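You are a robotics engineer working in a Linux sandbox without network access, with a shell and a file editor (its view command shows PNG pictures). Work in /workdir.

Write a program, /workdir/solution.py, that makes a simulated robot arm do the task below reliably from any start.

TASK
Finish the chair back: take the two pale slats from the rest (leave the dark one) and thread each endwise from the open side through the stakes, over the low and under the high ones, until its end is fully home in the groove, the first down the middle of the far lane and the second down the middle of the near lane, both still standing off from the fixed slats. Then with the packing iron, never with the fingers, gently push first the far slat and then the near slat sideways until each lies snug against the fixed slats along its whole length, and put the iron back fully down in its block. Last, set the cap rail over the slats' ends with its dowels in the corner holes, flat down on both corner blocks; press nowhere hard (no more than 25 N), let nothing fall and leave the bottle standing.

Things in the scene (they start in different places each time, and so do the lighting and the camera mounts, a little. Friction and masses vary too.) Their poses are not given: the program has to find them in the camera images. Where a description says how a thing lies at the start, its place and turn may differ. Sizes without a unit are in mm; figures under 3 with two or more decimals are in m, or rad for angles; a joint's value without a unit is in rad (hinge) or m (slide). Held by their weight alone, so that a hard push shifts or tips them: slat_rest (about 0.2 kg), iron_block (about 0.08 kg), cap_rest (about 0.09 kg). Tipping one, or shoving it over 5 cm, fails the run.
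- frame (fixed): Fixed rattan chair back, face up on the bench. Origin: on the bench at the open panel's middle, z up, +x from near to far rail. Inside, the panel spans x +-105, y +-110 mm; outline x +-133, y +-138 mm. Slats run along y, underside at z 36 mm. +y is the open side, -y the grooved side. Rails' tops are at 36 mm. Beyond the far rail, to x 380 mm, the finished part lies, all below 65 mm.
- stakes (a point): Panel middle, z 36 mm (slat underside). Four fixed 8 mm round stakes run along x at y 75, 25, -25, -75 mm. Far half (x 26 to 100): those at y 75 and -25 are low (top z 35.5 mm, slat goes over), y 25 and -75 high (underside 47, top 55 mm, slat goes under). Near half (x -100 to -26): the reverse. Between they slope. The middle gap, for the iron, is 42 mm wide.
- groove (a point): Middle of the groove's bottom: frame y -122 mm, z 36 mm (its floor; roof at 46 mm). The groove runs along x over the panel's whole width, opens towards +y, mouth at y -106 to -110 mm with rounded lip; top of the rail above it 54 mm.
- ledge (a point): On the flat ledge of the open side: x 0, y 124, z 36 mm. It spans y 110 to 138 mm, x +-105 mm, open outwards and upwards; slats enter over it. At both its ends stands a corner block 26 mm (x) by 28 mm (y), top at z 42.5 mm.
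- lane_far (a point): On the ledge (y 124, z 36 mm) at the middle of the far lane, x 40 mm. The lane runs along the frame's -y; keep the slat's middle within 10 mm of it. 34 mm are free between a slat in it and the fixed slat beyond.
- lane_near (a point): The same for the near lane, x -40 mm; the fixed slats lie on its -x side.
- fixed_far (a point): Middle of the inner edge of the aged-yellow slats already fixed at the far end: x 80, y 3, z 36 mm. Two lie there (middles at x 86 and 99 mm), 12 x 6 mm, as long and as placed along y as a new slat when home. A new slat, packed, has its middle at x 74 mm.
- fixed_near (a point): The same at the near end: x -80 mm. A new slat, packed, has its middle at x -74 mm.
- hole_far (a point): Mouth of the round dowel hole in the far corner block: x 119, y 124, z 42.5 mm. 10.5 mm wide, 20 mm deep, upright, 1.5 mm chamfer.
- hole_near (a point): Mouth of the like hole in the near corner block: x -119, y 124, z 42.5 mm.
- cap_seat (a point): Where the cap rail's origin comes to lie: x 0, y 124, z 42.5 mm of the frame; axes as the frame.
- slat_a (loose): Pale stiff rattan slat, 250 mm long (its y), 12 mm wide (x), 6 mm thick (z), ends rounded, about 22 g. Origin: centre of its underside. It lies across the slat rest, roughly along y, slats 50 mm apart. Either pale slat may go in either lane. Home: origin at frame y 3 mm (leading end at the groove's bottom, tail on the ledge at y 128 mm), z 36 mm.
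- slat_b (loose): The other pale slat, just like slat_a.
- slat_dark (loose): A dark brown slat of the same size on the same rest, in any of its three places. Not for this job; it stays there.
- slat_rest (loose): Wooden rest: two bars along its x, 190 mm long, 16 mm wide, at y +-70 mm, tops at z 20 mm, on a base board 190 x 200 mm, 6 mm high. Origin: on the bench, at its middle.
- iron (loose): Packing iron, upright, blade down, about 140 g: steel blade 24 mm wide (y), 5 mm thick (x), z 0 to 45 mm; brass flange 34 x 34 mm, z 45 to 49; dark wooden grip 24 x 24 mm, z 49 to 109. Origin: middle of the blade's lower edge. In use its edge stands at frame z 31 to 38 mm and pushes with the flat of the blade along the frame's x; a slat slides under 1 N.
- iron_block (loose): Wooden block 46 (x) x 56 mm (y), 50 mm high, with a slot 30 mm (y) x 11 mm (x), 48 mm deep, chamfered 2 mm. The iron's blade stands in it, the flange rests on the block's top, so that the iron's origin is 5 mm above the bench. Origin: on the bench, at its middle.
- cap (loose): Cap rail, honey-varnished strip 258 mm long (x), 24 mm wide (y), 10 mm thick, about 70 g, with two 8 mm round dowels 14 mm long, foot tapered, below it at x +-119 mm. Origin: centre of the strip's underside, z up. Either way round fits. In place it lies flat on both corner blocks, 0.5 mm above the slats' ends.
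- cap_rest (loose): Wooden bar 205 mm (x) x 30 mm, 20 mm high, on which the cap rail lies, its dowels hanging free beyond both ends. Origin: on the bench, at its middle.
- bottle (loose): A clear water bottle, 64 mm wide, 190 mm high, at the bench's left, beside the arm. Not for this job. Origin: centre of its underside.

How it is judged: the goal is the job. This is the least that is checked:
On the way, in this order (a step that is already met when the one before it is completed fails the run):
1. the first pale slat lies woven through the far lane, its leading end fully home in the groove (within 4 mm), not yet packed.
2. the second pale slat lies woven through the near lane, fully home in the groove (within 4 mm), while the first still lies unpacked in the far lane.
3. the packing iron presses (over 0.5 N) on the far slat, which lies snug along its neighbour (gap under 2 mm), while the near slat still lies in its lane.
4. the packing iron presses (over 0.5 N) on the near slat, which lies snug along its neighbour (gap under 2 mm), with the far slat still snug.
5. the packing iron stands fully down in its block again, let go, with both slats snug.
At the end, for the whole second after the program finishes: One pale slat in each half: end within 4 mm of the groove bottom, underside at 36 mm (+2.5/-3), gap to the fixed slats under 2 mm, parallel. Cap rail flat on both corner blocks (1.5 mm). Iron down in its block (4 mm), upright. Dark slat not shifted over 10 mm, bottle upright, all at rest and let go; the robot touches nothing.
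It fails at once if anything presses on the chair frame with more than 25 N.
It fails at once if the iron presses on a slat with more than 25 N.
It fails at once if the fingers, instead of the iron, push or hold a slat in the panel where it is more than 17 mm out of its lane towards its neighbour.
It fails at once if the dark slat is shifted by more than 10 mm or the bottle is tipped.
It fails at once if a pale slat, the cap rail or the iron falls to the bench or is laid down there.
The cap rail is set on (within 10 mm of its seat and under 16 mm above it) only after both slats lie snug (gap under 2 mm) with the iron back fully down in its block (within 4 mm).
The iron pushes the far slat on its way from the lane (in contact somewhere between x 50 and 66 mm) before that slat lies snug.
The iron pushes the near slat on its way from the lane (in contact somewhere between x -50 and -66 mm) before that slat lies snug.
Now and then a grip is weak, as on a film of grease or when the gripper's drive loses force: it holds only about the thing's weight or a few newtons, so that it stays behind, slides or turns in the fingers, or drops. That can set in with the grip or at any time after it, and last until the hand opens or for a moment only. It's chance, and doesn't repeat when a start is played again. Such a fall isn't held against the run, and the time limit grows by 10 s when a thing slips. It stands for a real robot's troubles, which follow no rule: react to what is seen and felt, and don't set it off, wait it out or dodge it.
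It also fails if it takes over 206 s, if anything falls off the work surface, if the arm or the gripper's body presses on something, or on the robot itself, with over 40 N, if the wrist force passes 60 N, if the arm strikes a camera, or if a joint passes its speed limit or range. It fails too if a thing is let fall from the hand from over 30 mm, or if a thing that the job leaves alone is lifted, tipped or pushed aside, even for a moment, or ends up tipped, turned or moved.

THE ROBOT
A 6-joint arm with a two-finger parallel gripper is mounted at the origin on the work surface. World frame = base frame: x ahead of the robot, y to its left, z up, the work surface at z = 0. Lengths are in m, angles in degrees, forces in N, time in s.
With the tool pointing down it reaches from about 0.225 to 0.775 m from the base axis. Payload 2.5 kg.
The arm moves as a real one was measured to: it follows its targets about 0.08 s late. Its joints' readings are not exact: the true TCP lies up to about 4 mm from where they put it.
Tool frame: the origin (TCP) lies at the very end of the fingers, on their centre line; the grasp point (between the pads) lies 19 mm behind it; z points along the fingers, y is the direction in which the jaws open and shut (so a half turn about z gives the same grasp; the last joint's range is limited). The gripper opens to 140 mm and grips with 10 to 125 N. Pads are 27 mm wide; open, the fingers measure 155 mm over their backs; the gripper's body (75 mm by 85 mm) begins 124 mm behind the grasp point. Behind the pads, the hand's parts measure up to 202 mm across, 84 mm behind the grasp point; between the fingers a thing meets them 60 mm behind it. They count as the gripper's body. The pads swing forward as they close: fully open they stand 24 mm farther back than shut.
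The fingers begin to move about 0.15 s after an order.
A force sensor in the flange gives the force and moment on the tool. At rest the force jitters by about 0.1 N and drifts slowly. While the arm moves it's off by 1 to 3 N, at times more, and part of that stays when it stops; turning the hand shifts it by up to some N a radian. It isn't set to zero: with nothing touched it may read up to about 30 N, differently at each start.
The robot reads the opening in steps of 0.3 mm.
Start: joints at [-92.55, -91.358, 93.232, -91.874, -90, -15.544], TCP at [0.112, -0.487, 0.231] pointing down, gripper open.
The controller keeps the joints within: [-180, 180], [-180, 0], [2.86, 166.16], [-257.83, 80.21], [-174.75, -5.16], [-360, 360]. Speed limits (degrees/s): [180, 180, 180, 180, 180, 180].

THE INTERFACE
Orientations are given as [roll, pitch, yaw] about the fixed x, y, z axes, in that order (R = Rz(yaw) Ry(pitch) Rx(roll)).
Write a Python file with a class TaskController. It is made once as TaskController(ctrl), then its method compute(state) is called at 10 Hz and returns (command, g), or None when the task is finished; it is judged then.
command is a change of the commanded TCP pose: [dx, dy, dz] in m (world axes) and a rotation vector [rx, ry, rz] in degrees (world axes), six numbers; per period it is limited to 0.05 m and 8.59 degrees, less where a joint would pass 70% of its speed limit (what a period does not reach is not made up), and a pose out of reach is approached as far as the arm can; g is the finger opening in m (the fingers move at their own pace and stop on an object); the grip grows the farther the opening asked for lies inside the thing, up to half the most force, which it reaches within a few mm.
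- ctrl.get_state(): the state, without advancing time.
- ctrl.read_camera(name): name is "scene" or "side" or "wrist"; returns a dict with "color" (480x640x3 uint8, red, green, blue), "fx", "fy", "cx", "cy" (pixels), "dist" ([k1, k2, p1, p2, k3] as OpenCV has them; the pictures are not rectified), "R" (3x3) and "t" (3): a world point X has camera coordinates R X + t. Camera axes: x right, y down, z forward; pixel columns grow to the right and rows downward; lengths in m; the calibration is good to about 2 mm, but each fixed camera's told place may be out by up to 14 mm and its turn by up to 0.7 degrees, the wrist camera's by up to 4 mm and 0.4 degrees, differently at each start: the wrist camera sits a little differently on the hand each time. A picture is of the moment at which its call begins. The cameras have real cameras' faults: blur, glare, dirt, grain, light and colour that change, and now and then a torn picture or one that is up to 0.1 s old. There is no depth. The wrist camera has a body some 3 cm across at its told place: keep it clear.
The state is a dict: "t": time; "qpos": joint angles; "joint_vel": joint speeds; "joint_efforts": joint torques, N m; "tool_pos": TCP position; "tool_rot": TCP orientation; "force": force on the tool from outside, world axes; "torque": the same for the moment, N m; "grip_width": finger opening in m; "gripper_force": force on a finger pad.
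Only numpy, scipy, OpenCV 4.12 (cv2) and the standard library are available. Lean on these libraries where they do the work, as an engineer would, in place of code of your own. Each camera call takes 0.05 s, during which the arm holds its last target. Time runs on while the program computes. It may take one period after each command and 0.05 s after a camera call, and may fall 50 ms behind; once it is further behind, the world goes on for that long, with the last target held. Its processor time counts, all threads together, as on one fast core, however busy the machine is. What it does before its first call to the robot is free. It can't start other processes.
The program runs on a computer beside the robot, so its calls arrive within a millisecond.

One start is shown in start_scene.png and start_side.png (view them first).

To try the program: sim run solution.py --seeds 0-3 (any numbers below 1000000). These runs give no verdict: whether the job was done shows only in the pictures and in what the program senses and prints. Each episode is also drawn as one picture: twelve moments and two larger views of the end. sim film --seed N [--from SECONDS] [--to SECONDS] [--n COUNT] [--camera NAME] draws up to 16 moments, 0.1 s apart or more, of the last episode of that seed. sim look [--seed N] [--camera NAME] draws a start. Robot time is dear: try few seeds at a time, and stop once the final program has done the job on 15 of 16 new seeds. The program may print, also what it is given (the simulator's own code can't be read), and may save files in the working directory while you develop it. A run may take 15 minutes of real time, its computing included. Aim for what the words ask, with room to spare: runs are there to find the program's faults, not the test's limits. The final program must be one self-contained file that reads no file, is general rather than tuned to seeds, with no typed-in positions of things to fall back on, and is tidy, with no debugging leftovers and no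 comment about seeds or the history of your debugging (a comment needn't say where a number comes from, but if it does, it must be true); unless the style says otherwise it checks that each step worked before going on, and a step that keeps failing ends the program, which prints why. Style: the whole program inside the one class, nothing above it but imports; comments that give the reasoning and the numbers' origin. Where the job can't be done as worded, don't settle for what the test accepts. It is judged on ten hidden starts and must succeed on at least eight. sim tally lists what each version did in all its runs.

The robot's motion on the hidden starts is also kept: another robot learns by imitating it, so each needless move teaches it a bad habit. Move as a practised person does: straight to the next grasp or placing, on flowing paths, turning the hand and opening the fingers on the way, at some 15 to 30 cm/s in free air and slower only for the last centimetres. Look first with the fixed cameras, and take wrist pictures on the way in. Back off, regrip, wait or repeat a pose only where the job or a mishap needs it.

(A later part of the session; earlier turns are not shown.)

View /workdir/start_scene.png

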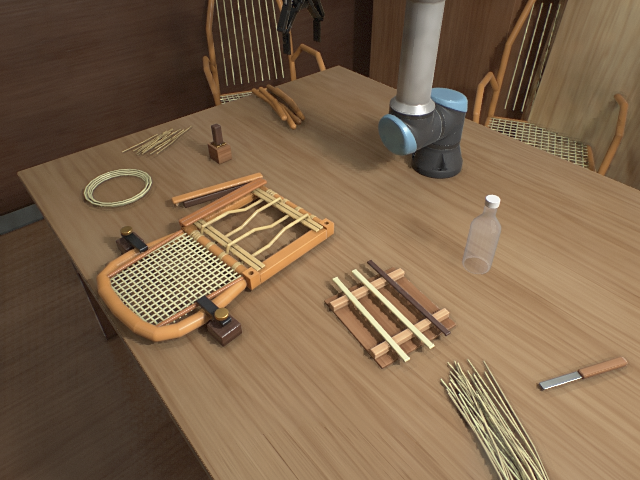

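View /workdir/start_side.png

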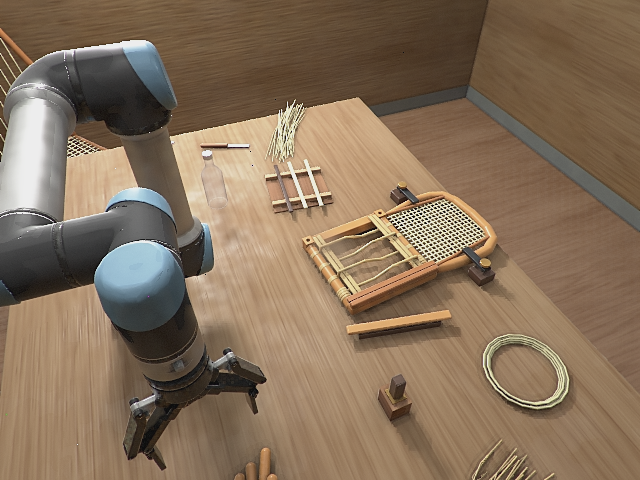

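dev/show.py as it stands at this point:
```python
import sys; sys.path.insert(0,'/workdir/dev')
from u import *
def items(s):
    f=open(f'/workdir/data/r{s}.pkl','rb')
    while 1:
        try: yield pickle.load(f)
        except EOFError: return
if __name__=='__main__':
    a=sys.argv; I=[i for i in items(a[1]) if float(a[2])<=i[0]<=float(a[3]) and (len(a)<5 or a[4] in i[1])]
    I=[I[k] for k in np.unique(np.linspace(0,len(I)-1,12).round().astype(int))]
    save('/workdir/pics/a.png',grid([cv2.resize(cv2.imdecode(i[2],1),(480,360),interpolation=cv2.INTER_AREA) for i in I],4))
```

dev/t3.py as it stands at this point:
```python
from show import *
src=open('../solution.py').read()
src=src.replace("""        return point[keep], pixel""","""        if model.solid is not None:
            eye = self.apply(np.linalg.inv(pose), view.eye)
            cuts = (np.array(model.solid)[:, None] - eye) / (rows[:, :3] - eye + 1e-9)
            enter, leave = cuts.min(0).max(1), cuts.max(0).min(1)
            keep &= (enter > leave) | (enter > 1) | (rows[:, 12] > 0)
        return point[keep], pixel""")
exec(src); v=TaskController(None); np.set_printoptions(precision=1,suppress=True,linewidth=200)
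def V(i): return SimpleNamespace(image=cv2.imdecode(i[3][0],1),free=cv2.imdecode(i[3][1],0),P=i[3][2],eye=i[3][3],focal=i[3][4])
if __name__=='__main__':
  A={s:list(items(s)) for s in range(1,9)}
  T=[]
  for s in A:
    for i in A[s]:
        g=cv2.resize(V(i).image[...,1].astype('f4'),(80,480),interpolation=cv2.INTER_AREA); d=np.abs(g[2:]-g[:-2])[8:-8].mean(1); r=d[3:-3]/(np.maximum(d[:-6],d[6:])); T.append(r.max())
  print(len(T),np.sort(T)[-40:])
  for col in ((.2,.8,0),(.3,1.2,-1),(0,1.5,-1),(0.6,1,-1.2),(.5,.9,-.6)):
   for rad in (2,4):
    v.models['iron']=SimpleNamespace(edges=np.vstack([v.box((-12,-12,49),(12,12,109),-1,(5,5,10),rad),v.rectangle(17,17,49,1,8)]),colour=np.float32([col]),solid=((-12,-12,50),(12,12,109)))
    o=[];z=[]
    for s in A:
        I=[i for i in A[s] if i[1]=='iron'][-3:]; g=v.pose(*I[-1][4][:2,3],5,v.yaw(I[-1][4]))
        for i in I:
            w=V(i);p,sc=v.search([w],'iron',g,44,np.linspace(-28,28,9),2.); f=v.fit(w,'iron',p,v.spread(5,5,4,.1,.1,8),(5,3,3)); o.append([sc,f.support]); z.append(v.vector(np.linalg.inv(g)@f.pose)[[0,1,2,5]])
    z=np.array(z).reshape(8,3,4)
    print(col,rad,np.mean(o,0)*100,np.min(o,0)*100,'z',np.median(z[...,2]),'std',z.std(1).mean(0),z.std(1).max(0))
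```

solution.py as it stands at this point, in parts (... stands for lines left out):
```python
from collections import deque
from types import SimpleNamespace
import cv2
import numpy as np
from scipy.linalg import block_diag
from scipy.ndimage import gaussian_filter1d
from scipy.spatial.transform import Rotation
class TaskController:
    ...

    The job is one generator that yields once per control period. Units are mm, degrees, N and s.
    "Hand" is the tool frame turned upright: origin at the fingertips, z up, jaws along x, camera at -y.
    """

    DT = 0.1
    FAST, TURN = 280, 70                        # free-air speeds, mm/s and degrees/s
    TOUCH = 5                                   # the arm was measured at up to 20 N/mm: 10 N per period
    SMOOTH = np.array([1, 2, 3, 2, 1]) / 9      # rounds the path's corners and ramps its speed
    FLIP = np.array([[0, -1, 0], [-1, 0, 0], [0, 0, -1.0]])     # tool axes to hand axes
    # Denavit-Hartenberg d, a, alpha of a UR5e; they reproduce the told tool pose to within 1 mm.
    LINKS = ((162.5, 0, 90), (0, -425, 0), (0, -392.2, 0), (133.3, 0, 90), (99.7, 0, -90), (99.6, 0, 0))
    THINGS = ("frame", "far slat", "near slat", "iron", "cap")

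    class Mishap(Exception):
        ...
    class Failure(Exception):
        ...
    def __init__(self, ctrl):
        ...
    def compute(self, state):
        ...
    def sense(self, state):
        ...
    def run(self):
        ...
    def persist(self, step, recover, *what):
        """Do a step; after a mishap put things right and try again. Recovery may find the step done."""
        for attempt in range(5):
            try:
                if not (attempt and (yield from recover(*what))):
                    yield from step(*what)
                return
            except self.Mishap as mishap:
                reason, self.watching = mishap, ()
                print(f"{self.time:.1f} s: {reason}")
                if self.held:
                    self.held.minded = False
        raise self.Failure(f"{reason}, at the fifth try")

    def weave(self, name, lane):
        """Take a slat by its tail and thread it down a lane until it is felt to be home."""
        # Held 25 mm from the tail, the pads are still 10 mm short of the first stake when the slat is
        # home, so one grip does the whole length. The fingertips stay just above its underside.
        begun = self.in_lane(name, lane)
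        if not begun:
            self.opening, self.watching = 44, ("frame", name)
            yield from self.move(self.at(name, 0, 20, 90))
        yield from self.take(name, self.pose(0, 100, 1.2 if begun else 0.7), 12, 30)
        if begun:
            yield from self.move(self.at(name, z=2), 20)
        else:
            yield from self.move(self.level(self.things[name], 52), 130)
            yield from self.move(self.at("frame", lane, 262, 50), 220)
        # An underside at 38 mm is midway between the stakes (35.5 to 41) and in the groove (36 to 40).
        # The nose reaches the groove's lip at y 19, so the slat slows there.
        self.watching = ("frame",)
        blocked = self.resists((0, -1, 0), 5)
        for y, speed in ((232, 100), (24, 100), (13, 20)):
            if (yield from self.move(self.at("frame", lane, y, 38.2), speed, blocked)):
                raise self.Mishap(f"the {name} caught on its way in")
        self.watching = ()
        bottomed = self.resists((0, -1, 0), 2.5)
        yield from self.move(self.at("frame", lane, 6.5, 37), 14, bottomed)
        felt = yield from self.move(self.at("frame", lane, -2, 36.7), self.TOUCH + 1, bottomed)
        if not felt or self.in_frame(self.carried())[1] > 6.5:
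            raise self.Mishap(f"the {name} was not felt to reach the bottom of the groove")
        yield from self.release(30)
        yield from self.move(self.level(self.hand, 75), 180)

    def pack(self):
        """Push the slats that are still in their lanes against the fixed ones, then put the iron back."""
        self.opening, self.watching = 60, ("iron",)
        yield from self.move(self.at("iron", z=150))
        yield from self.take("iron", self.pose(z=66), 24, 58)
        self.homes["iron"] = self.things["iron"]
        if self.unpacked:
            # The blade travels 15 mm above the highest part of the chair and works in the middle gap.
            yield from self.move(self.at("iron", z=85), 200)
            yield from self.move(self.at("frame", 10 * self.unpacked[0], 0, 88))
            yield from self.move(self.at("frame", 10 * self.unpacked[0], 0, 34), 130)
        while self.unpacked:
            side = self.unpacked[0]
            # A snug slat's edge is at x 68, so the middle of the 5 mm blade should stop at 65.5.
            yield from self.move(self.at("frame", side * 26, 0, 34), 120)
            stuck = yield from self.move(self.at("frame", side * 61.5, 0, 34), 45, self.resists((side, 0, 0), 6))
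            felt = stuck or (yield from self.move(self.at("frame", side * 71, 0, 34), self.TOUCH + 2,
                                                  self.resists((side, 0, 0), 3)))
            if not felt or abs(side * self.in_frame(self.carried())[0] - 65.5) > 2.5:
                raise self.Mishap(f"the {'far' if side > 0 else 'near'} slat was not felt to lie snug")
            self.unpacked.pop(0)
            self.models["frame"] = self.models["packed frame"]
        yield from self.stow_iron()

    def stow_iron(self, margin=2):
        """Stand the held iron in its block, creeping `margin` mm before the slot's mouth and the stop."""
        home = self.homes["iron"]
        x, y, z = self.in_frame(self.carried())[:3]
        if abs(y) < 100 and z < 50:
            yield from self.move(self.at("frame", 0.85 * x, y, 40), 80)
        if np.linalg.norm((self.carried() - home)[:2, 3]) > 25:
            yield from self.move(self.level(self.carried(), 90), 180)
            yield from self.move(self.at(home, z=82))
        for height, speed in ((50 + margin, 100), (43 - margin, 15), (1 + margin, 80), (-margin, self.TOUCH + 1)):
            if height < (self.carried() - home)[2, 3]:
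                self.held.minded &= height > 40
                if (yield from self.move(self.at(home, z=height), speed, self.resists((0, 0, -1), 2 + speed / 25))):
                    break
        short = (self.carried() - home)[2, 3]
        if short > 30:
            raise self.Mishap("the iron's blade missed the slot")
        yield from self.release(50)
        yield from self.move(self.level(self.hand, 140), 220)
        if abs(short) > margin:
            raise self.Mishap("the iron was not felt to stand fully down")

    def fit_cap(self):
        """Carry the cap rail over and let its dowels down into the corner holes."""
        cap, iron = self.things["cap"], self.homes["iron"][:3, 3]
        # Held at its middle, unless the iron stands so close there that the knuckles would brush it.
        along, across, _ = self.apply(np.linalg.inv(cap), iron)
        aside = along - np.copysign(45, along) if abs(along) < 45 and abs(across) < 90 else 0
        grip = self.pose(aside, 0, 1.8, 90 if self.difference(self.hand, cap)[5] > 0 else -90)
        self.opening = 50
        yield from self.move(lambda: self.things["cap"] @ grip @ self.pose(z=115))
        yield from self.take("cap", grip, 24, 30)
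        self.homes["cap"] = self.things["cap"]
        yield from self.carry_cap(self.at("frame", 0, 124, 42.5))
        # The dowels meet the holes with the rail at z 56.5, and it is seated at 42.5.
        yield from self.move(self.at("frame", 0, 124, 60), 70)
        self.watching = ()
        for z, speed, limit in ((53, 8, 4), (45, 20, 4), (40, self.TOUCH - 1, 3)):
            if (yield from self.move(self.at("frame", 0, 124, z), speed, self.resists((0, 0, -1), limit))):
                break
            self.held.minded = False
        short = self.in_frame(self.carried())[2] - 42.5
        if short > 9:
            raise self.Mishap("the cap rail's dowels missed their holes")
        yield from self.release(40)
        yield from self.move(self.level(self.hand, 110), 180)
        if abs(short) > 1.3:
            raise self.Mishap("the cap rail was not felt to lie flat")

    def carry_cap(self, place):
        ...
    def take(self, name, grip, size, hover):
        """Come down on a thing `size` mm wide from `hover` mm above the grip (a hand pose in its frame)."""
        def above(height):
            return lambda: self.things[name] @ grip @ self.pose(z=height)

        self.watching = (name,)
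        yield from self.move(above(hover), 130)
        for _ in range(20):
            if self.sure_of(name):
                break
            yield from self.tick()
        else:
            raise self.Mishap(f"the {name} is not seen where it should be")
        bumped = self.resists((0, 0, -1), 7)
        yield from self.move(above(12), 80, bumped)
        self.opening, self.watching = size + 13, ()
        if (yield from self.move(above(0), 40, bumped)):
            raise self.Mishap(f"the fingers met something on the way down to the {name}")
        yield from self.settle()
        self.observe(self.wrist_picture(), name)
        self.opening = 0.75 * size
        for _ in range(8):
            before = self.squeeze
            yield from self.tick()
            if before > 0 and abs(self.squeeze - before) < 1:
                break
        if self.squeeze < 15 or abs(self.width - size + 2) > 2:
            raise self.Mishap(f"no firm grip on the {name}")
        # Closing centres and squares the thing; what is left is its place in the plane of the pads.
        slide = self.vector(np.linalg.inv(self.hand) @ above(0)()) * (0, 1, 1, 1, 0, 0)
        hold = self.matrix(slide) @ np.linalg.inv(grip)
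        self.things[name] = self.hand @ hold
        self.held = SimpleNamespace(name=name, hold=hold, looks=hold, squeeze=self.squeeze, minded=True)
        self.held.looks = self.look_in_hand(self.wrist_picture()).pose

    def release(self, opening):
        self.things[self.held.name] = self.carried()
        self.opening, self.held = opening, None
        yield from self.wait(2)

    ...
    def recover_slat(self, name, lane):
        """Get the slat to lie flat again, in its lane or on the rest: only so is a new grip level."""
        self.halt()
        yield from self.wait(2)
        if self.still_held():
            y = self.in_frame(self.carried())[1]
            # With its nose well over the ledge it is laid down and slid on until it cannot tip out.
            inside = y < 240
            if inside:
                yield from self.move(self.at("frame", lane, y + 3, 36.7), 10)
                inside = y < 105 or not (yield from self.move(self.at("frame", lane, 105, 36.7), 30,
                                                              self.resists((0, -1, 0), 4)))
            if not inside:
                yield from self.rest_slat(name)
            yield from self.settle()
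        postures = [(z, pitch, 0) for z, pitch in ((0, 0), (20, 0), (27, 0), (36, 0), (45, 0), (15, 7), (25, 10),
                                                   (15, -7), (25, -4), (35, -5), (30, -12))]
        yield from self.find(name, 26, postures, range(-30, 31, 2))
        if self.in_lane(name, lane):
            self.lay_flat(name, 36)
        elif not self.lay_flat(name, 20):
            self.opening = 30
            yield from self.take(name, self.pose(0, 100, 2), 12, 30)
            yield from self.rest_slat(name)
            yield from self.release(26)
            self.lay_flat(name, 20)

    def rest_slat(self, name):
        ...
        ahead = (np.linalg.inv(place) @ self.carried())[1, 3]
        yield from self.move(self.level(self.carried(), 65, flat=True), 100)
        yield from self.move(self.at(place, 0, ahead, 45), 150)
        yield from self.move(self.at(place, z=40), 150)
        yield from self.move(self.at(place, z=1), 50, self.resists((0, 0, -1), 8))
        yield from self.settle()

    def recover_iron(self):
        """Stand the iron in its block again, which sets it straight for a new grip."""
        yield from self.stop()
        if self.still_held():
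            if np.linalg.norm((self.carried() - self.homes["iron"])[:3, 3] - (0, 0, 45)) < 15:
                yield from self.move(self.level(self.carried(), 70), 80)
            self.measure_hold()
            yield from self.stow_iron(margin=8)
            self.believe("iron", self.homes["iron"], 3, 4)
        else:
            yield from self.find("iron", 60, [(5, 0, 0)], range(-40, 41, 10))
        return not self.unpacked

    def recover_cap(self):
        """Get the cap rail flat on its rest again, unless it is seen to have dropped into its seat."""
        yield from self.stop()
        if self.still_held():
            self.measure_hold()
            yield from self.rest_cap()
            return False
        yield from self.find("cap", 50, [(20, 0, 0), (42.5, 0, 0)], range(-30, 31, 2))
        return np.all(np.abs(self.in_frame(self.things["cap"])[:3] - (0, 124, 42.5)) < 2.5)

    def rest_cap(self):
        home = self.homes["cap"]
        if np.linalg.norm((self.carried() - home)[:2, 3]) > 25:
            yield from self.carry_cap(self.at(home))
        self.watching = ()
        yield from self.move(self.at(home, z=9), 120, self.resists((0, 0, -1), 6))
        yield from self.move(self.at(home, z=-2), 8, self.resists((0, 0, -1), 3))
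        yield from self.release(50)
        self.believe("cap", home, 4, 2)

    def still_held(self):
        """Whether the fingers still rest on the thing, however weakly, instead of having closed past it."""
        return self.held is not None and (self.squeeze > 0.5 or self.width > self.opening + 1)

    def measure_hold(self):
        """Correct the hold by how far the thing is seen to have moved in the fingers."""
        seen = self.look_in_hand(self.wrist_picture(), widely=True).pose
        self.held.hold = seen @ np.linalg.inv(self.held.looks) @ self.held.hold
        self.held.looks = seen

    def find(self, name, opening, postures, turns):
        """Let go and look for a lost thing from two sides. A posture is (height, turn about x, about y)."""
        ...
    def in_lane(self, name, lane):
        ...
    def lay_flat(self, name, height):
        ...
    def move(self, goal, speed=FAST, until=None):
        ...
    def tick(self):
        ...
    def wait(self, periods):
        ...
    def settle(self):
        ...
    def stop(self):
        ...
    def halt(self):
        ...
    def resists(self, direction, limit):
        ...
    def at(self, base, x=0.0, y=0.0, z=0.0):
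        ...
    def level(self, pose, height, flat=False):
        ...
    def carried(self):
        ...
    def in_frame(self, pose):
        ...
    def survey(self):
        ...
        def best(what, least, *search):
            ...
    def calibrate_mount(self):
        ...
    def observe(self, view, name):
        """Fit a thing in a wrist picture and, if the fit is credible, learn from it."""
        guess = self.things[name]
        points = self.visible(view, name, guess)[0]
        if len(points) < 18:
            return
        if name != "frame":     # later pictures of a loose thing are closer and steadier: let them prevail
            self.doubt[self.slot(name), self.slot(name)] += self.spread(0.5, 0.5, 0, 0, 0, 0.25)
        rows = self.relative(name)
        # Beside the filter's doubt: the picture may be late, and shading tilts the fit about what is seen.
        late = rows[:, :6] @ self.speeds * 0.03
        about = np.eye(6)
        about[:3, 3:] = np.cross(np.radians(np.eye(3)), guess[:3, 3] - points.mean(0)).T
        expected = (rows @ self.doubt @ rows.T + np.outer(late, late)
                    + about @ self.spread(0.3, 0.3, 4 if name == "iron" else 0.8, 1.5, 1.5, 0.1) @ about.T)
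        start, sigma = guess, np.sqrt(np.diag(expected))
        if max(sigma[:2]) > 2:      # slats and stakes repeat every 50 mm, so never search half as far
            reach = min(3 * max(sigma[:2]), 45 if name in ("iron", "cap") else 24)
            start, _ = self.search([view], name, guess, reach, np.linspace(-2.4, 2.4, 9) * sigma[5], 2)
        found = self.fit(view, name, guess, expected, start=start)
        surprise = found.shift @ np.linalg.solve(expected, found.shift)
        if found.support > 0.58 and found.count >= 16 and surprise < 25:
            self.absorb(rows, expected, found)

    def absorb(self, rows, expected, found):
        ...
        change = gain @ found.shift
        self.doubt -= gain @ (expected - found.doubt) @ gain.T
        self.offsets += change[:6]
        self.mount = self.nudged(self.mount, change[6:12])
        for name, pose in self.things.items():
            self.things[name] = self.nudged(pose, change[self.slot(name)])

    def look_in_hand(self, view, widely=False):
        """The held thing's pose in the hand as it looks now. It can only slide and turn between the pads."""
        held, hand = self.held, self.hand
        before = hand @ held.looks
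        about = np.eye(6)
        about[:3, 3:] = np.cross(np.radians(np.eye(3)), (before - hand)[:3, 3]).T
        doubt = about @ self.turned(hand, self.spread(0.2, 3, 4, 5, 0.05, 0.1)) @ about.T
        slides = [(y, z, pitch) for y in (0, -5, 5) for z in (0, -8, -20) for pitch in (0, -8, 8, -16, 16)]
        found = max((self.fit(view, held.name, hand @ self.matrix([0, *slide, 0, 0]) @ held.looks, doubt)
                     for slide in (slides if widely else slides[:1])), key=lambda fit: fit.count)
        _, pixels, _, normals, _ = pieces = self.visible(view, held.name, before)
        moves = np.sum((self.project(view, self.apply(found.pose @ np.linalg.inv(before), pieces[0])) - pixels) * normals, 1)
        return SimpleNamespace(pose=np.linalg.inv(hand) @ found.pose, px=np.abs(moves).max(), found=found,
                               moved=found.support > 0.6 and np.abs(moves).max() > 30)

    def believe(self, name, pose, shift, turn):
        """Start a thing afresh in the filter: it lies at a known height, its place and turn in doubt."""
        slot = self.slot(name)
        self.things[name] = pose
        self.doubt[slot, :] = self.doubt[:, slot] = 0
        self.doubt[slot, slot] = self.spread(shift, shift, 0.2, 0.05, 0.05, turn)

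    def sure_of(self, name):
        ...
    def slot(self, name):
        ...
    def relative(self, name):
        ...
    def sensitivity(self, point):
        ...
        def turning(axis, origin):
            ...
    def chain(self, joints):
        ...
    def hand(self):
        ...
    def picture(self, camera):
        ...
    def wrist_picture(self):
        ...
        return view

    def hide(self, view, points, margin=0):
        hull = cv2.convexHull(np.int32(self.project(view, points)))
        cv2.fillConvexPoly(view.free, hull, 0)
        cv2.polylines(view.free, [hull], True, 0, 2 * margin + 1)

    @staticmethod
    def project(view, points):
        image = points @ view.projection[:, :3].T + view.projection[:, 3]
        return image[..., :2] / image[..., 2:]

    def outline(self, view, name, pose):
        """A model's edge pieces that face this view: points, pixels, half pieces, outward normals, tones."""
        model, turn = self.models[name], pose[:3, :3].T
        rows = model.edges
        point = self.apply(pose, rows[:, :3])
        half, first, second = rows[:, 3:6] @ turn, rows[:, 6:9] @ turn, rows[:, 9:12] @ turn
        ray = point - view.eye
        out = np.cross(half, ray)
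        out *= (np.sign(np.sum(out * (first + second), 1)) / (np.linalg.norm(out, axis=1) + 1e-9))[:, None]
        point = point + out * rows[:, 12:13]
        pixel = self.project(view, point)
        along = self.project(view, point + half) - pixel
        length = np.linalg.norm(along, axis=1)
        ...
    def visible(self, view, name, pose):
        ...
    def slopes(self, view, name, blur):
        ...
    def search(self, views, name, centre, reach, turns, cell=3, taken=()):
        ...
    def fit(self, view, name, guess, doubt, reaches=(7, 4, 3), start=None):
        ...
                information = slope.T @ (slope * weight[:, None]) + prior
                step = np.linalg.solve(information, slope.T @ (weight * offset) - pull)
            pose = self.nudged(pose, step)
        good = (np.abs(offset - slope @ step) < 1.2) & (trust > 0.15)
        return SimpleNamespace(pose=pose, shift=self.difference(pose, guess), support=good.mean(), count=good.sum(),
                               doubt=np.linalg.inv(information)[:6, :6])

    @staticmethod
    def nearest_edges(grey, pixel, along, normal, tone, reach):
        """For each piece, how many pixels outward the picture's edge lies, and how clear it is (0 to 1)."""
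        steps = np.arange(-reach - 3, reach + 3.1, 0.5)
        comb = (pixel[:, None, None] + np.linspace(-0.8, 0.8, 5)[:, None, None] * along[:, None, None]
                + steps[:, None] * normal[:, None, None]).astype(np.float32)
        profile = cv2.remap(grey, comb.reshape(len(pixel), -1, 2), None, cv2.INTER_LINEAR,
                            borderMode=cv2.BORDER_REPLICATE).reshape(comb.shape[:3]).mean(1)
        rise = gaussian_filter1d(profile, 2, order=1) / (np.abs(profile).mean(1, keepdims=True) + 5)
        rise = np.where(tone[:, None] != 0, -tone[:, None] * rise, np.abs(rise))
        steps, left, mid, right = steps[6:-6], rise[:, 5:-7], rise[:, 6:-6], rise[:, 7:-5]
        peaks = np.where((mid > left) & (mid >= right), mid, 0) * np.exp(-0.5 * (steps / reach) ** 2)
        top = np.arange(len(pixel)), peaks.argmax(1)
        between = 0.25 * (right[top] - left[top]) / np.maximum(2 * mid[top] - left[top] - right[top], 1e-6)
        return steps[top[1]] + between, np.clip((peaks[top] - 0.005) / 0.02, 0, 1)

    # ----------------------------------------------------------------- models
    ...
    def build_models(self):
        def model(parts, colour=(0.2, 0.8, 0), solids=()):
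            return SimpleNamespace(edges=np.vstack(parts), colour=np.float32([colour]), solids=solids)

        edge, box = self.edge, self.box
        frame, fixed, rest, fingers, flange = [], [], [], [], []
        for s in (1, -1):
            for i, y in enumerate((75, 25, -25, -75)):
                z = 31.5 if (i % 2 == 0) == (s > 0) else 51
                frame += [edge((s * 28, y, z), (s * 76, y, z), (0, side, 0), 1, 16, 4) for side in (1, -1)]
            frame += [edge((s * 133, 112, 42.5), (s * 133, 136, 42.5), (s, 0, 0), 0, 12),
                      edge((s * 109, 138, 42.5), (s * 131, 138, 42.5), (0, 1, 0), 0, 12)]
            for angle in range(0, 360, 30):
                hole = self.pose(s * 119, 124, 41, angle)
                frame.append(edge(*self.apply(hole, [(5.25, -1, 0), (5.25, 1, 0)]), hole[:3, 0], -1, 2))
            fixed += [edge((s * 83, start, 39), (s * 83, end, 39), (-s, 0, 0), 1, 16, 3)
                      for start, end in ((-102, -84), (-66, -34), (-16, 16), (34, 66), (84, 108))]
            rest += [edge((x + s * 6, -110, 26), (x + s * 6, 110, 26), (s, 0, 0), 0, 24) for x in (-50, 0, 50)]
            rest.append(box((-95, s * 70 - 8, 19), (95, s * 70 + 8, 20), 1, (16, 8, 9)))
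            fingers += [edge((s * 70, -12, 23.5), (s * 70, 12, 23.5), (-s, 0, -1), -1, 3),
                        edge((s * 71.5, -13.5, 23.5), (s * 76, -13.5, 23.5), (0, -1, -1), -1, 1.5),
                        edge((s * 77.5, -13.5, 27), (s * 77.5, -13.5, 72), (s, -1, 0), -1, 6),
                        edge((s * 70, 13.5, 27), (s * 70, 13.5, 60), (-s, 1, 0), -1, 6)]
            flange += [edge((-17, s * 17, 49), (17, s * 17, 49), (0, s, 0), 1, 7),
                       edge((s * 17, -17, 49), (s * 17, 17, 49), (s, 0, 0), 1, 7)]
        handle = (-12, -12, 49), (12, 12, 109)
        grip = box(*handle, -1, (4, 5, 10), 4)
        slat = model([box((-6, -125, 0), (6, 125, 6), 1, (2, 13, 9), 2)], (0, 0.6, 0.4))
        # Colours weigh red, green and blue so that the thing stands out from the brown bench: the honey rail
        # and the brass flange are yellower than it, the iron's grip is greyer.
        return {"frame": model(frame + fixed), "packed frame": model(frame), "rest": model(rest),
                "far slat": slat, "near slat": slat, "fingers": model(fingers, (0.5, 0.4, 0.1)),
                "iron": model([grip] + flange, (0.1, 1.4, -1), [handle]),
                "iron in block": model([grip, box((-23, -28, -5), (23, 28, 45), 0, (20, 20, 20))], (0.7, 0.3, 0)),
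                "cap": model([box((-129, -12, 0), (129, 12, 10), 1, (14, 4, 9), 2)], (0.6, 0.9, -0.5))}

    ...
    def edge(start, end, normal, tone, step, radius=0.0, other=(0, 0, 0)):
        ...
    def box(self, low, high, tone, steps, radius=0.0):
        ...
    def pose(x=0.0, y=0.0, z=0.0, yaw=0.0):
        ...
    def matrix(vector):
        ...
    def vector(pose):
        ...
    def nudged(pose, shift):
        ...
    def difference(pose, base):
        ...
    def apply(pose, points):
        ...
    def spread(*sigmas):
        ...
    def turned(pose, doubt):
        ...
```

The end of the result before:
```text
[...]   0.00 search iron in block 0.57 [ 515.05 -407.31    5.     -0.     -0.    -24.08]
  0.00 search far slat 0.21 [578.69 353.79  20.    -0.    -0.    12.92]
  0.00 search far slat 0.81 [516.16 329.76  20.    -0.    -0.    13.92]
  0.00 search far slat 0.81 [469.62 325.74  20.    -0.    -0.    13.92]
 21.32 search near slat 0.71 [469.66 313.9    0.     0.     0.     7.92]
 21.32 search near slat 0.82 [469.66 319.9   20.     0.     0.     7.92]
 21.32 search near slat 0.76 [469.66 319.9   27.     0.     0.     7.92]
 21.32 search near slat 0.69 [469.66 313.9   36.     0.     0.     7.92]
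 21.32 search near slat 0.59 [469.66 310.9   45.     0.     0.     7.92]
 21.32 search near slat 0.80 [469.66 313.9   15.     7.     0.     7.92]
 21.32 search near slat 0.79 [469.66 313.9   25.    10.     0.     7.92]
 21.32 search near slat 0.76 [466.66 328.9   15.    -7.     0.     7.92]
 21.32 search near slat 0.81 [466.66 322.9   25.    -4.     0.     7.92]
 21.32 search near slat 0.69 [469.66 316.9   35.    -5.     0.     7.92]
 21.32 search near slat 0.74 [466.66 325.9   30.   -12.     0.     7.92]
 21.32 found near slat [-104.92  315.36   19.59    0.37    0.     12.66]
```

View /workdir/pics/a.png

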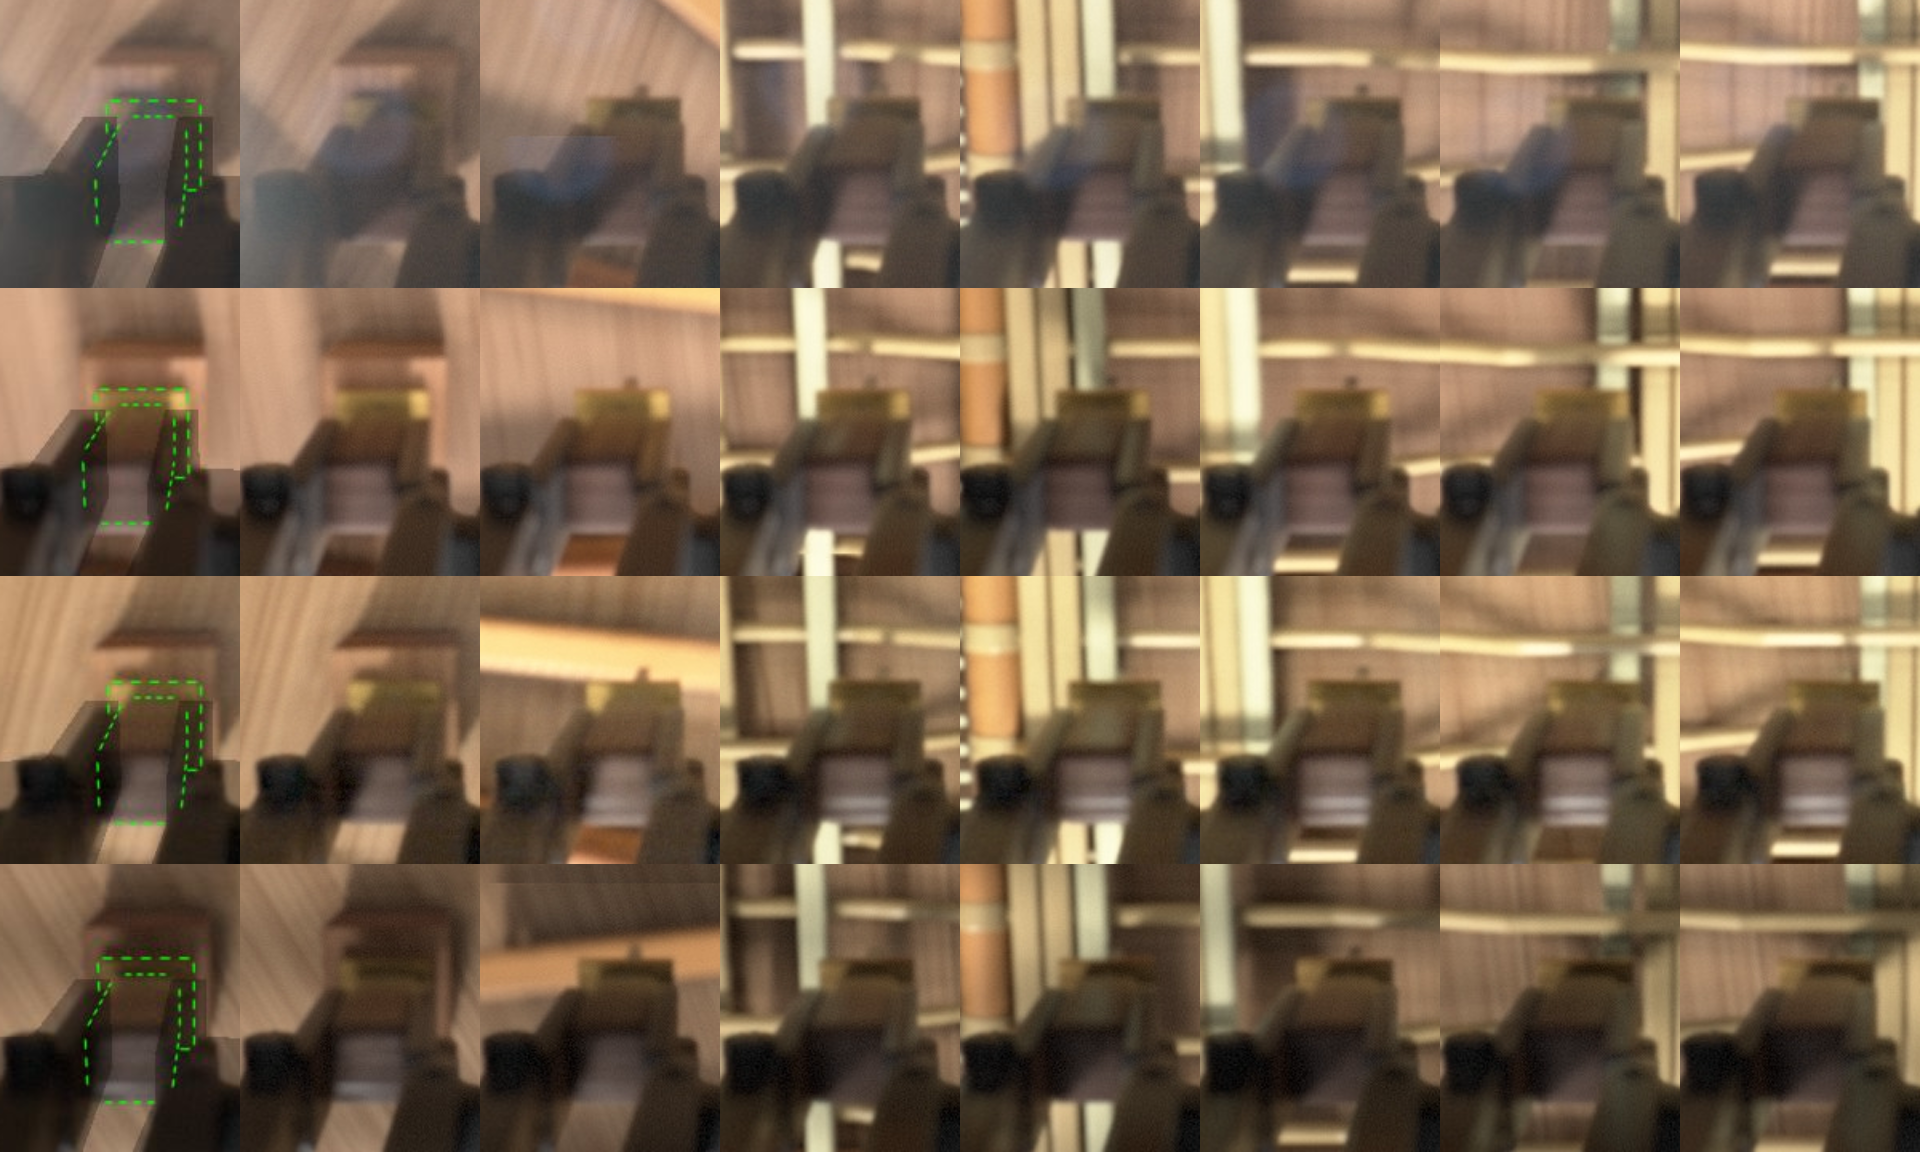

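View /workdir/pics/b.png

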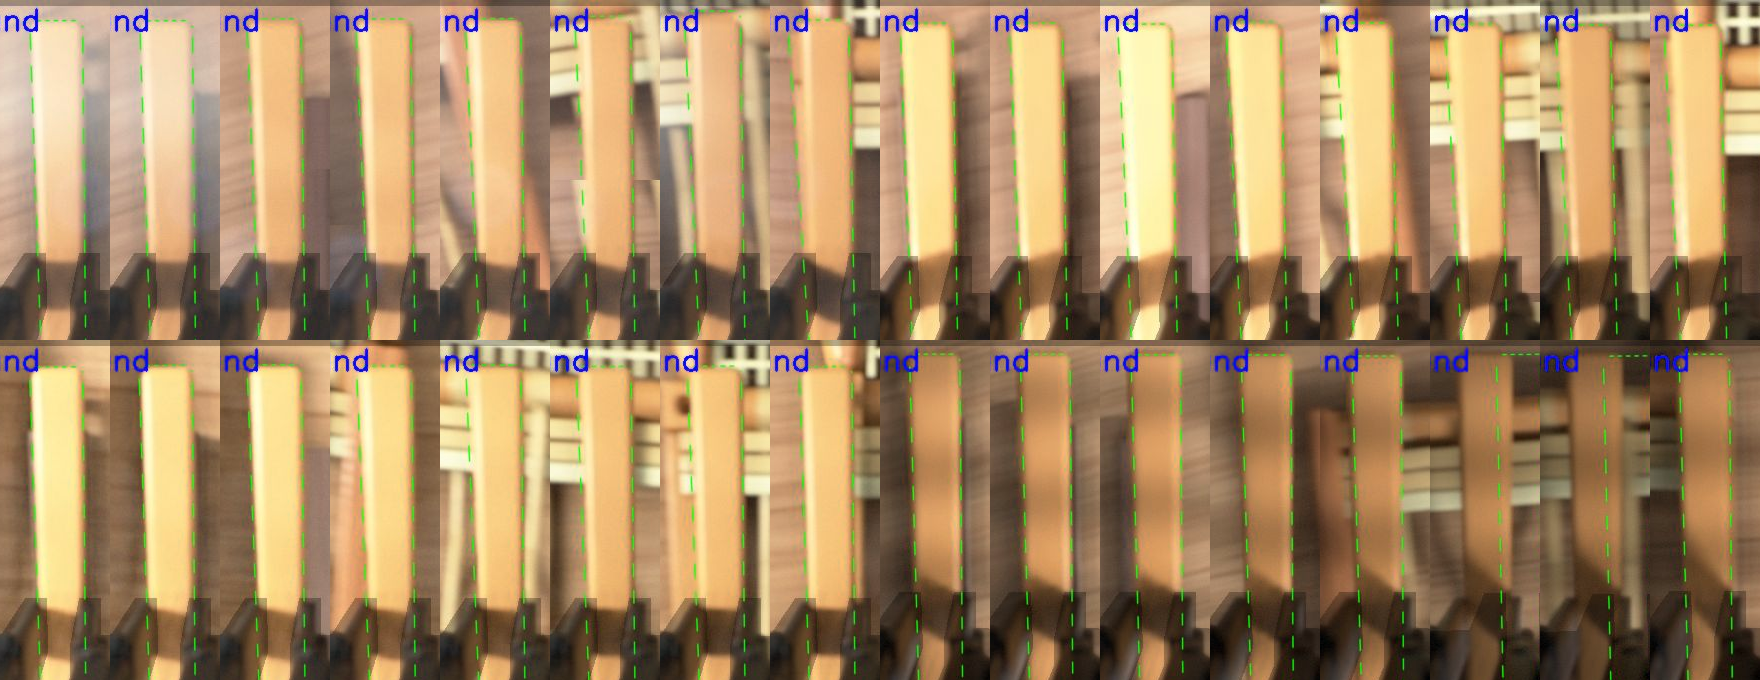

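```bash
cd /workdir; cat > dev/ed.py <<'E'
class Ed:
    def __init__(s,p='/workdir/solution.py'): s.p=p; s.t=open(p).read()
    def r(s,a,b):
        assert s.t.count(a)==1,(s.t.count(a),a); s.t=s.t.replace(a,b)
    def span(s,a,b,new):
        i=s.t.index(a); j=s.t.index(b,i); s.t=s.t[:i]+new+s.t[j:]
    def w(s): open(s.p,'w').write(s.t)
E
cd dev; python3 - <<'E'
from ed import *
e=Ed()
e.r('''        if not begun:
            self.opening, self.watching = 44, ("frame", name)
            yield from self.move(self.at(name, 0, 20, 90))
        yield from self.take(name, self.pose(0, 100, 1.2 if begun else 0.7), 12, 30)
''','''        grip = self.pose(0, 100, 1.2 if begun else 0.7)
        if self.apart(self.hand, self.things[name] @ grip) > 120:
            self.opening, self.watching = 44, ("frame", name)
            yield from self.move(self.at(name, 0, 20, 90))
        yield from self.take(name, grip, 12, 30)
''')
e.r('''        felt = yield from self.move(self.at("frame", lane, -2, 36.7), self.TOUCH + 1, bottomed)''','''        felt = yield from self.touch(self.at("frame", lane, -2, 36.7), bottomed, self.NUDGE)''')
e.r('''        self.opening, self.watching = 60, ("iron",)
        yield from self.move(self.at("iron", z=150))
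''','''        self.opening, self.watching = 60, ("iron",)
        if self.apart(self.hand, self.things["iron"]) > 15:
            yield from self.move(self.at("iron", z=150))
''')
e.r('''(yield from self.move(self.at("frame", side * 71, 0, 34), self.TOUCH + 2,
                                                  self.resists((side, 0, 0), 3)))''','''(yield from self.touch(self.at("frame", side * 71, 0, 34),
                                                   self.resists((side, 0, 0), 3), self.NUDGE))''')
e.r("- 65.5) > 2.5","- 66) > 2.5")
e.r("so the middle of the 5 mm blade should stop at 65.5.","so the middle of the 5 mm blade stops at 65.5, or 66 as the arm gives.")
e.span("    def stow_iron(","    def fit_cap(",'''    def stow_iron(self, slipped=False):
        """Stand the held iron in its block. One that slipped may hang lower and askew, so it feels its way."""
        home = self.homes["iron"]
        margin, shifts = (14, (0, 6, -6, 12, -12)) if slipped else (2, (0,))
        x, y, z = self.in_frame(self.carried())[:3]
        if abs(y) < 100 and z < 50:
            yield from self.move(self.at("frame", 0.85 * x, y, 40), 80)
        if self.apart(self.carried(), home) > 25:
            yield from self.move(self.level(self.carried(), 88 + margin), 180)
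            yield from self.move(self.at(home, z=80 + margin))
        if slipped and (self.carried() - home)[2, 3] > 35:
            yield from self.move(self.at(home, z=70), 100)
            self.held.hold = self.look_in_hand(self.wrist_picture(), "held iron", range(-12, 13, 6))
        for shift in shifts:
            # The blade enters the slot 45 mm above its place.
            for height, speed in ((50 + margin, 100), (41, 12), (0.5 + margin, 70)):
                if height < (self.carried() - home)[2, 3]:
                    self.held.minded &= height > 40
                    if (yield from self.move(self.at(home, 0, shift, height), speed, self.resists((0, 0, -1), 4.5))):
                        break
            else:
                yield from self.touch(self.at(home, 0, shift, -3), self.resists((0, 0, -1), 2.5))
            short = (self.carried() - home)[2, 3]
            if short < 28:
                break
            yield from self.move(self.at(home, 0, shift, short + 8), 60)
            yield from self.wait(2)
        else:
            raise self.Mishap("the iron's blade missed the slot")
        yield from self.release(50)
        yield from self.move(self.level(self.hand, 140, flat=True), 220)
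        self.believe("iron", home, 4, 4)
        if abs(short) > 2 and not slipped:
            raise self.Mishap("the iron was not felt to stand fully down")

''')
e.r('''        yield from self.move(lambda: self.things["cap"] @ grip @ self.pose(z=115))
''','''        if self.apart(self.hand, cap @ grip) > 15:
            yield from self.move(self.at(cap @ grip, z=115))
''')
e.span("        for z, speed, limit in ((53","        short = self.in_frame",'''        for z, speed in ((53, 8), (45, 20)):
            if (yield from self.move(self.at("frame", 0, 124, z), speed, self.resists((0, 0, -1), 4))):
                break
            self.held.minded = False
        else:
            yield from self.touch(self.at("frame", 0, 124, 40), self.resists((0, 0, -1), 2.5))
''')
e.r('''        self.held = SimpleNamespace(name=name, hold=hold, looks=hold, squeeze=self.squeeze, minded=True)
        self.held.looks = self.look_in_hand(self.wrist_picture()).pose
''','''        self.held = SimpleNamespace(name=name, hold=hold, squeeze=self.squeeze, width=self.width, minded=True)
''')
e.r('''        if self.still_held():
            y = self.in_frame''','''        if self.held and self.apart(self.carried(), self.things[name]) < 10 and self.lay_flat(name, 20):
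            if self.still_held():       # it has hardly left its place
                yield from self.move(self.at(name, z=0.5), 60, self.resists((0, 0, -1), 8))
                yield from self.settle()
            yield from self.release(30)
            return False
        if self.still_held():
            y = self.in_frame''')
e.r('''            yield from self.rest_slat(name)
            yield from self.release(26)
            self.lay_flat(name, 20)
''','''            self.held.minded = False
            yield from self.rest_slat(name)
            self.believe(name, self.level(self.carried(), 20, flat=True)(), 4, 1)
            yield from self.release(26)
        return False
''')
e.r("        self.things[self.held.name] = self.carried()\n","")
e.span("    def recover_iron(","    def find(",'''    def recover_iron(self):
        """Stand the iron in its block again, which sets it straight for a new grip."""
        yield from self.stop()
        if self.still_held():
            yield from self.stow_iron(slipped=True)
        elif self.held and self.apart(self.carried(), self.homes["iron"]) < 3:
            yield from self.release(60)
            self.believe("iron", self.homes["iron"], 4, 4)
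        else:
            yield from self.find("iron", 60, [(5, 0, 0)], range(-40, 41, 10))
        return not self.unpacked

    def recover_cap(self):
        """Get the cap rail flat on its rest again, unless it is seen to have dropped into its seat."""
        yield from self.stop()
        if self.still_held():
            yield from self.rest_cap()
        elif self.held and self.apart(self.carried(), self.homes["cap"]) < 3:
            yield from self.release(50)
            self.believe("cap", self.homes["cap"], 4, 2)
        else:
            yield from self.find("cap", 50, [(20, 0, 0), (42.5, 0, 0)], range(-30, 31, 2))
        return np.all(np.abs(self.in_frame(self.things["cap"])[:3] - (0, 124, 42.5)) < 2.5)

    def rest_cap(self):
        home = self.homes["cap"]
        if self.apart(self.carried(), home) > 25:
            yield from self.carry_cap(self.at(home))
        self.watching = ()
        yield from self.move(self.at(home, z=45), 150)
        if not (yield from self.move(self.at(home, z=9), 60, self.resists((0, 0, -1), 9))):
            yield from self.touch(self.at(home, z=-2), self.resists((0, 0, -1), 4), self.NUDGE)
        yield from self.release(50)
        self.believe("cap", home, 4, 2)

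    def still_held(self):
        """Whether the fingers still rest on the thing, however weakly, instead of having closed past it."""
        return self.held is not None and (self.squeeze > 0.5 or self.width > self.opening + 1)

''')
e.span("    def tick(","    def wait(",'''    def touch(self, goal, felt, speed=TOUCH):
        """Creep towards a goal that lies beyond a surface. Returns whether that was felt."""
        if (yield from self.move(goal, speed, felt)):
            return True
        for _ in self.SMOOTH:       # the arm is still catching up
            if (yield from self.move(goal, speed, felt)):
                return True
        return False

    def tick(self):
        """Let one period pass, minding the grip. Pictures are spaced out, as each holds the arm for 0.05 s."""
        held = self.held
        minded = held and held.minded
        # A sound grip was measured to keep its force within 2 % and its opening within one step.
        if minded and (self.squeeze < 0.92 * held.squeeze or abs(self.width - held.width) > 0.5):
            raise self.Mishap(f"the grip on the {held.name} gave way")
        if self.watching and self.time - self.pictured > 0.33:
            view = self.wrist_picture()
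            if minded and "slat" in held.name and self.droops(view) and self.droops(self.wrist_picture()):
                raise self.Mishap(f"the {held.name} droops")
            if held:
                self.hide(view, self.apply(self.carried(), self.models[held.name].edges[:, :3]), 10)
            for name in self.watching:
                self.observe(view, name)
        yield

''')
e.span("    def look_in_hand(","    def believe(",'''    def look_in_hand(self, view, name, pitches):
        """The held thing's pose in the hand as it looks now. It can only slide and turn between the pads."""
        hand, hold = self.hand, self.held.hold
        doubt = self.pivoted(self.turned(hand, self.spread(0.2, 3, 4, 5, 0.05, 0.1)), hand @ hold, hand[:3, 3])
        fits = [self.fit(view, name, hand @ self.matrix([0, 0, 0, pitch, 0, 0]) @ hold, doubt)
                for pitch in sorted(pitches, key=abs)]
        found = max(fits, key=lambda fit: fit.support)
        return np.linalg.inv(hand) @ found.pose if found.support > 0.6 else hold

    def droops(self, view):
        """Whether the held slat's middle is seen to have sunk; a sound grip was seen within 3 mm."""
        return (self.held.hold - self.look_in_hand(view, self.held.name, [0]))[2, 3] > 7

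''')
e.r('''        about = np.eye(6)
        about[:3, 3:] = np.cross(np.radians(np.eye(3)), guess[:3, 3] - points.mean(0)).T
        expected = (rows @ self.doubt @ rows.T + np.outer(late, late)
                    + about @ self.spread(0.3, 0.3, 4 if name == "iron" else 0.8, 1.5, 1.5, 0.1) @ about.T)
''','''        noise = self.spread(0.3, 0.3, 4 if name == "iron" else 0.8, 1.5, 1.5, 0.1)
        expected = rows @ self.doubt @ rows.T + np.outer(late, late) + self.pivoted(noise, guess, points.mean(0))
''')
e.t+='''
    @staticmethod
    def pivoted(doubt, pose, pivot):
        """A shift's covariance, given about a pivot, about a pose's origin."""
        lever = np.eye(6)
        lever[:3, 3:] = np.cross(np.radians(np.eye(3)), pose[:3, 3] - pivot).T
        return lever @ doubt @ lever.T

    @staticmethod
    def apart(pose, other):
        return np.linalg.norm((pose - other)[:2, 3])
'''
e.r("    TOUCH = 5                                   # the arm was measured at up to 20 N/mm: 10 N per period\n","    # Speeds for touching downwards and sideways: the arm was measured at 20 and 7 N/mm, so under 10 N a period.\n    TOUCH, NUDGE = 4, 7\n")
e.r('''        slat = model([box(''','''        # Between the fingers only the rim of the flange and the top of the grip show, in the hand's shadow.
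        held = [edge((-15, -17, 49), (15, -17, 49), (0, -1, 0), 0, 4), edge((-9, -11, 108), (9, -11, 108), (0, -1, 0), 1, 4),
                edge((-9, 10, 107), (9, 10, 107), (0, 1, 0), 0, 2.5, 2)]
        slat = model([box(''')
e.r('''[handle]),''','''[handle]), "held iron": model(held, (0.3, 0.3, 0.4)),''')
e.w()
e=Ed('wrap.py')
e.span("    def look_in_hand","    def find",'''    def look_in_hand(s,view,name,p):
        r=super().look_in_hand(view,name,p)
        s.note(f"inhand {name} {s.difference(r,s.held.hold)}")
        if 'iron' in name: s.shot(view,name,s.hand@r,True,' hand')
        return r
''')
e.w()
E
cat > t4.py <<'E'
from show import *
exec(open('../solution.py').read()); np.set_printoptions(precision=1,suppress=True,linewidth=220)
class T(TaskController): hand=None
v=T(None)
def V(i): return SimpleNamespace(image=cv2.imdecode(i[3][0],1),free=cv2.imdecode(i[3][1],0),projection=i[3][2],eye=i[3][3],focal=i[3][4])
if __name__=='__main__':
  for s in range(9,13):
    I=[i for i in items(s) if i[1]=='iron hand']
    for pit in (0,7):
      o=[]
      for i in I:
        v.hand=i[5]; v.held=SimpleNamespace(hold=v.matrix([0,0,20+pit*.7,pit,0,0])@v.pose(z=-86)); h=v.look_in_hand(V(i),'held iron',range(-12,13,6)); o.append(v.vector(h)[1:4]+[0,66,0])
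      print(s,pit);print(np.array(o).T)
E
python3 t4.py
```

```text
9 0
[[  0.   -2.5   1.   -2.8  -6.3  -9.4 -13.6  -0.3 -13.6  -3.4 -14.6 -13.7  -9.1 -10.5  -0.9  -2.5]
 [  0.   -0.3   0.   -5.2  -0.6   7.3   5.7  -0.6  -4.9  -9.   -1.6  -1.8  -0.3   5.5   0.3  -0.2]
 [  0.   -1.2   2.5  -3.   -5.6  -7.5 -12.5   0.6 -14.4  -4.  -14.4 -13.9  -8.4  -8.3   0.9  -1.4]]
9 7
[[10.5 10.5 10.5  5.7  9.   4.7 20.9 21.5  4.9 11.7 10.5 -1.8  3.5 10.5 19.5 10.2]
 [ 5.5  5.5  5.5  0.5  6.1  4.3  8.8  9.3  4.   5.7  5.5  3.   7.6  5.5  8.1  5.4]
 [ 7.   7.   7.  -0.3  4.9 -0.1 18.3 18.8 -0.1  8.   7.  -1.6 -0.5  7.  17.4  6.9]]
10 0
[[ -0.6 -13.5  -5.1 -12.6  -5.8 -11.6 -11.5  -0.  -12.1  -1.6  -1.5  -2.3 -13.1  -3.5  -2.8  -5.1]
 [-11.2   1.7  -0.9   3.1   6.4  -0.    1.2  -0.9  -1.9  -2.6   0.5 -11.2   4.7  -9.2  -9.3   0.7]
 [ -2.6 -12.   -3.7 -11.   -3.1 -11.  -10.8   1.2 -11.8  -0.7   0.1  -3.5 -11.1  -3.9  -3.4  -3.3]]
10 7
[[-4.1 -2.7 -4.2 28.2  6.4 -0.  11.9 12.7 19.  21.9 29.5 28.2 19.1 -3.9  7.   4.5]
 [ 9.  -1.9  9.7 11.1 11.8  8.3  6.3  5.5  8.3 10.  11.3 11.3  8.3  5.2  4.5 -1. ]
 [-5.3 -6.5 -5.3 23.7  4.1 -3.2  9.2  9.5 12.9 20.3 24.5 23.6 12.9 -6.   5.6  1.5]]
11 0
[[-13.2  -4.5  -4.5 -14.7  -5.  -15.7 -15.5  -0.7 -14.9  -1.3  -1.4  -1.6  -6.8 -16.   -3.   -3.9]
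 [  1.4 -11.5  -1.4 -11.5   1.3   4.6   3.6  -0.8 -10.9   0.4   0.4   0.4  12.5   3.8  -5.2  -7.7]
 [-13.4  -5.3  -3.6 -17.   -3.4 -14.1 -14.3   0.6 -17.1   0.4   0.3   0.2  -2.5 -14.3  -2.6  -4. ]]
11 7
[[-0.8  1.5 20.4 21.4 10.1  0.1 13.8 14.   0.7 13.3 12.9 -1.6  7.2 22.2 26.5  2.2]
 [ 3.7 12.   8.7  8.3 -1.  -4.5  5.8  6.9 -5.7  5.8  6.7  9.3  9.1  8.8 10.  17.5]
 [-4.7  1.5 13.7 15.6  4.3 -7.2 10.  10.3 -7.2  9.5  9.5 -5.4  4.3 18.9 21.3  3.1]]
12 0
[[ -0.2  17.5  -4.3  -2.  -14.2 -13.5 -14.   -0.7 -14.2  -4.5  -3.2   1.5 -13.1 -13.7  -3.1  -2.5  17.5]
 [ -0.9   2.   -4.1  -5.1   5.2  11.2   1.5  -0.8   8.1  -3.8  -0.3  -0.7  10.4  -1.2 -10.4  -7.7   2. ]
 [  1.1  14.   -3.8  -1.1 -12.4 -10.5 -13.2   0.7 -12.   -4.3  -2.7   2.  -11.1 -13.1  -3.8  -2.7  14. ]]
12 7
[[13.2 12.6 12.9 12.5  8.2  3.6 11.7 -0.1 -0.9 12.5  9.1  8.5 -1.6 10.9 12.  10.5  5.6]
 [ 6.8  6.4  5.4  5.5  4.4  4.4  5.3  6.6  1.2  5.4  4.2  4.5  4.8  5.2  5.5  5.5 13.4]
 [10.   9.8  9.8  9.3  4.1 -0.6  8.8 -4.  -5.9  9.3  5.3  4.9 -5.8  8.1  8.6  7.   4.1]]
```

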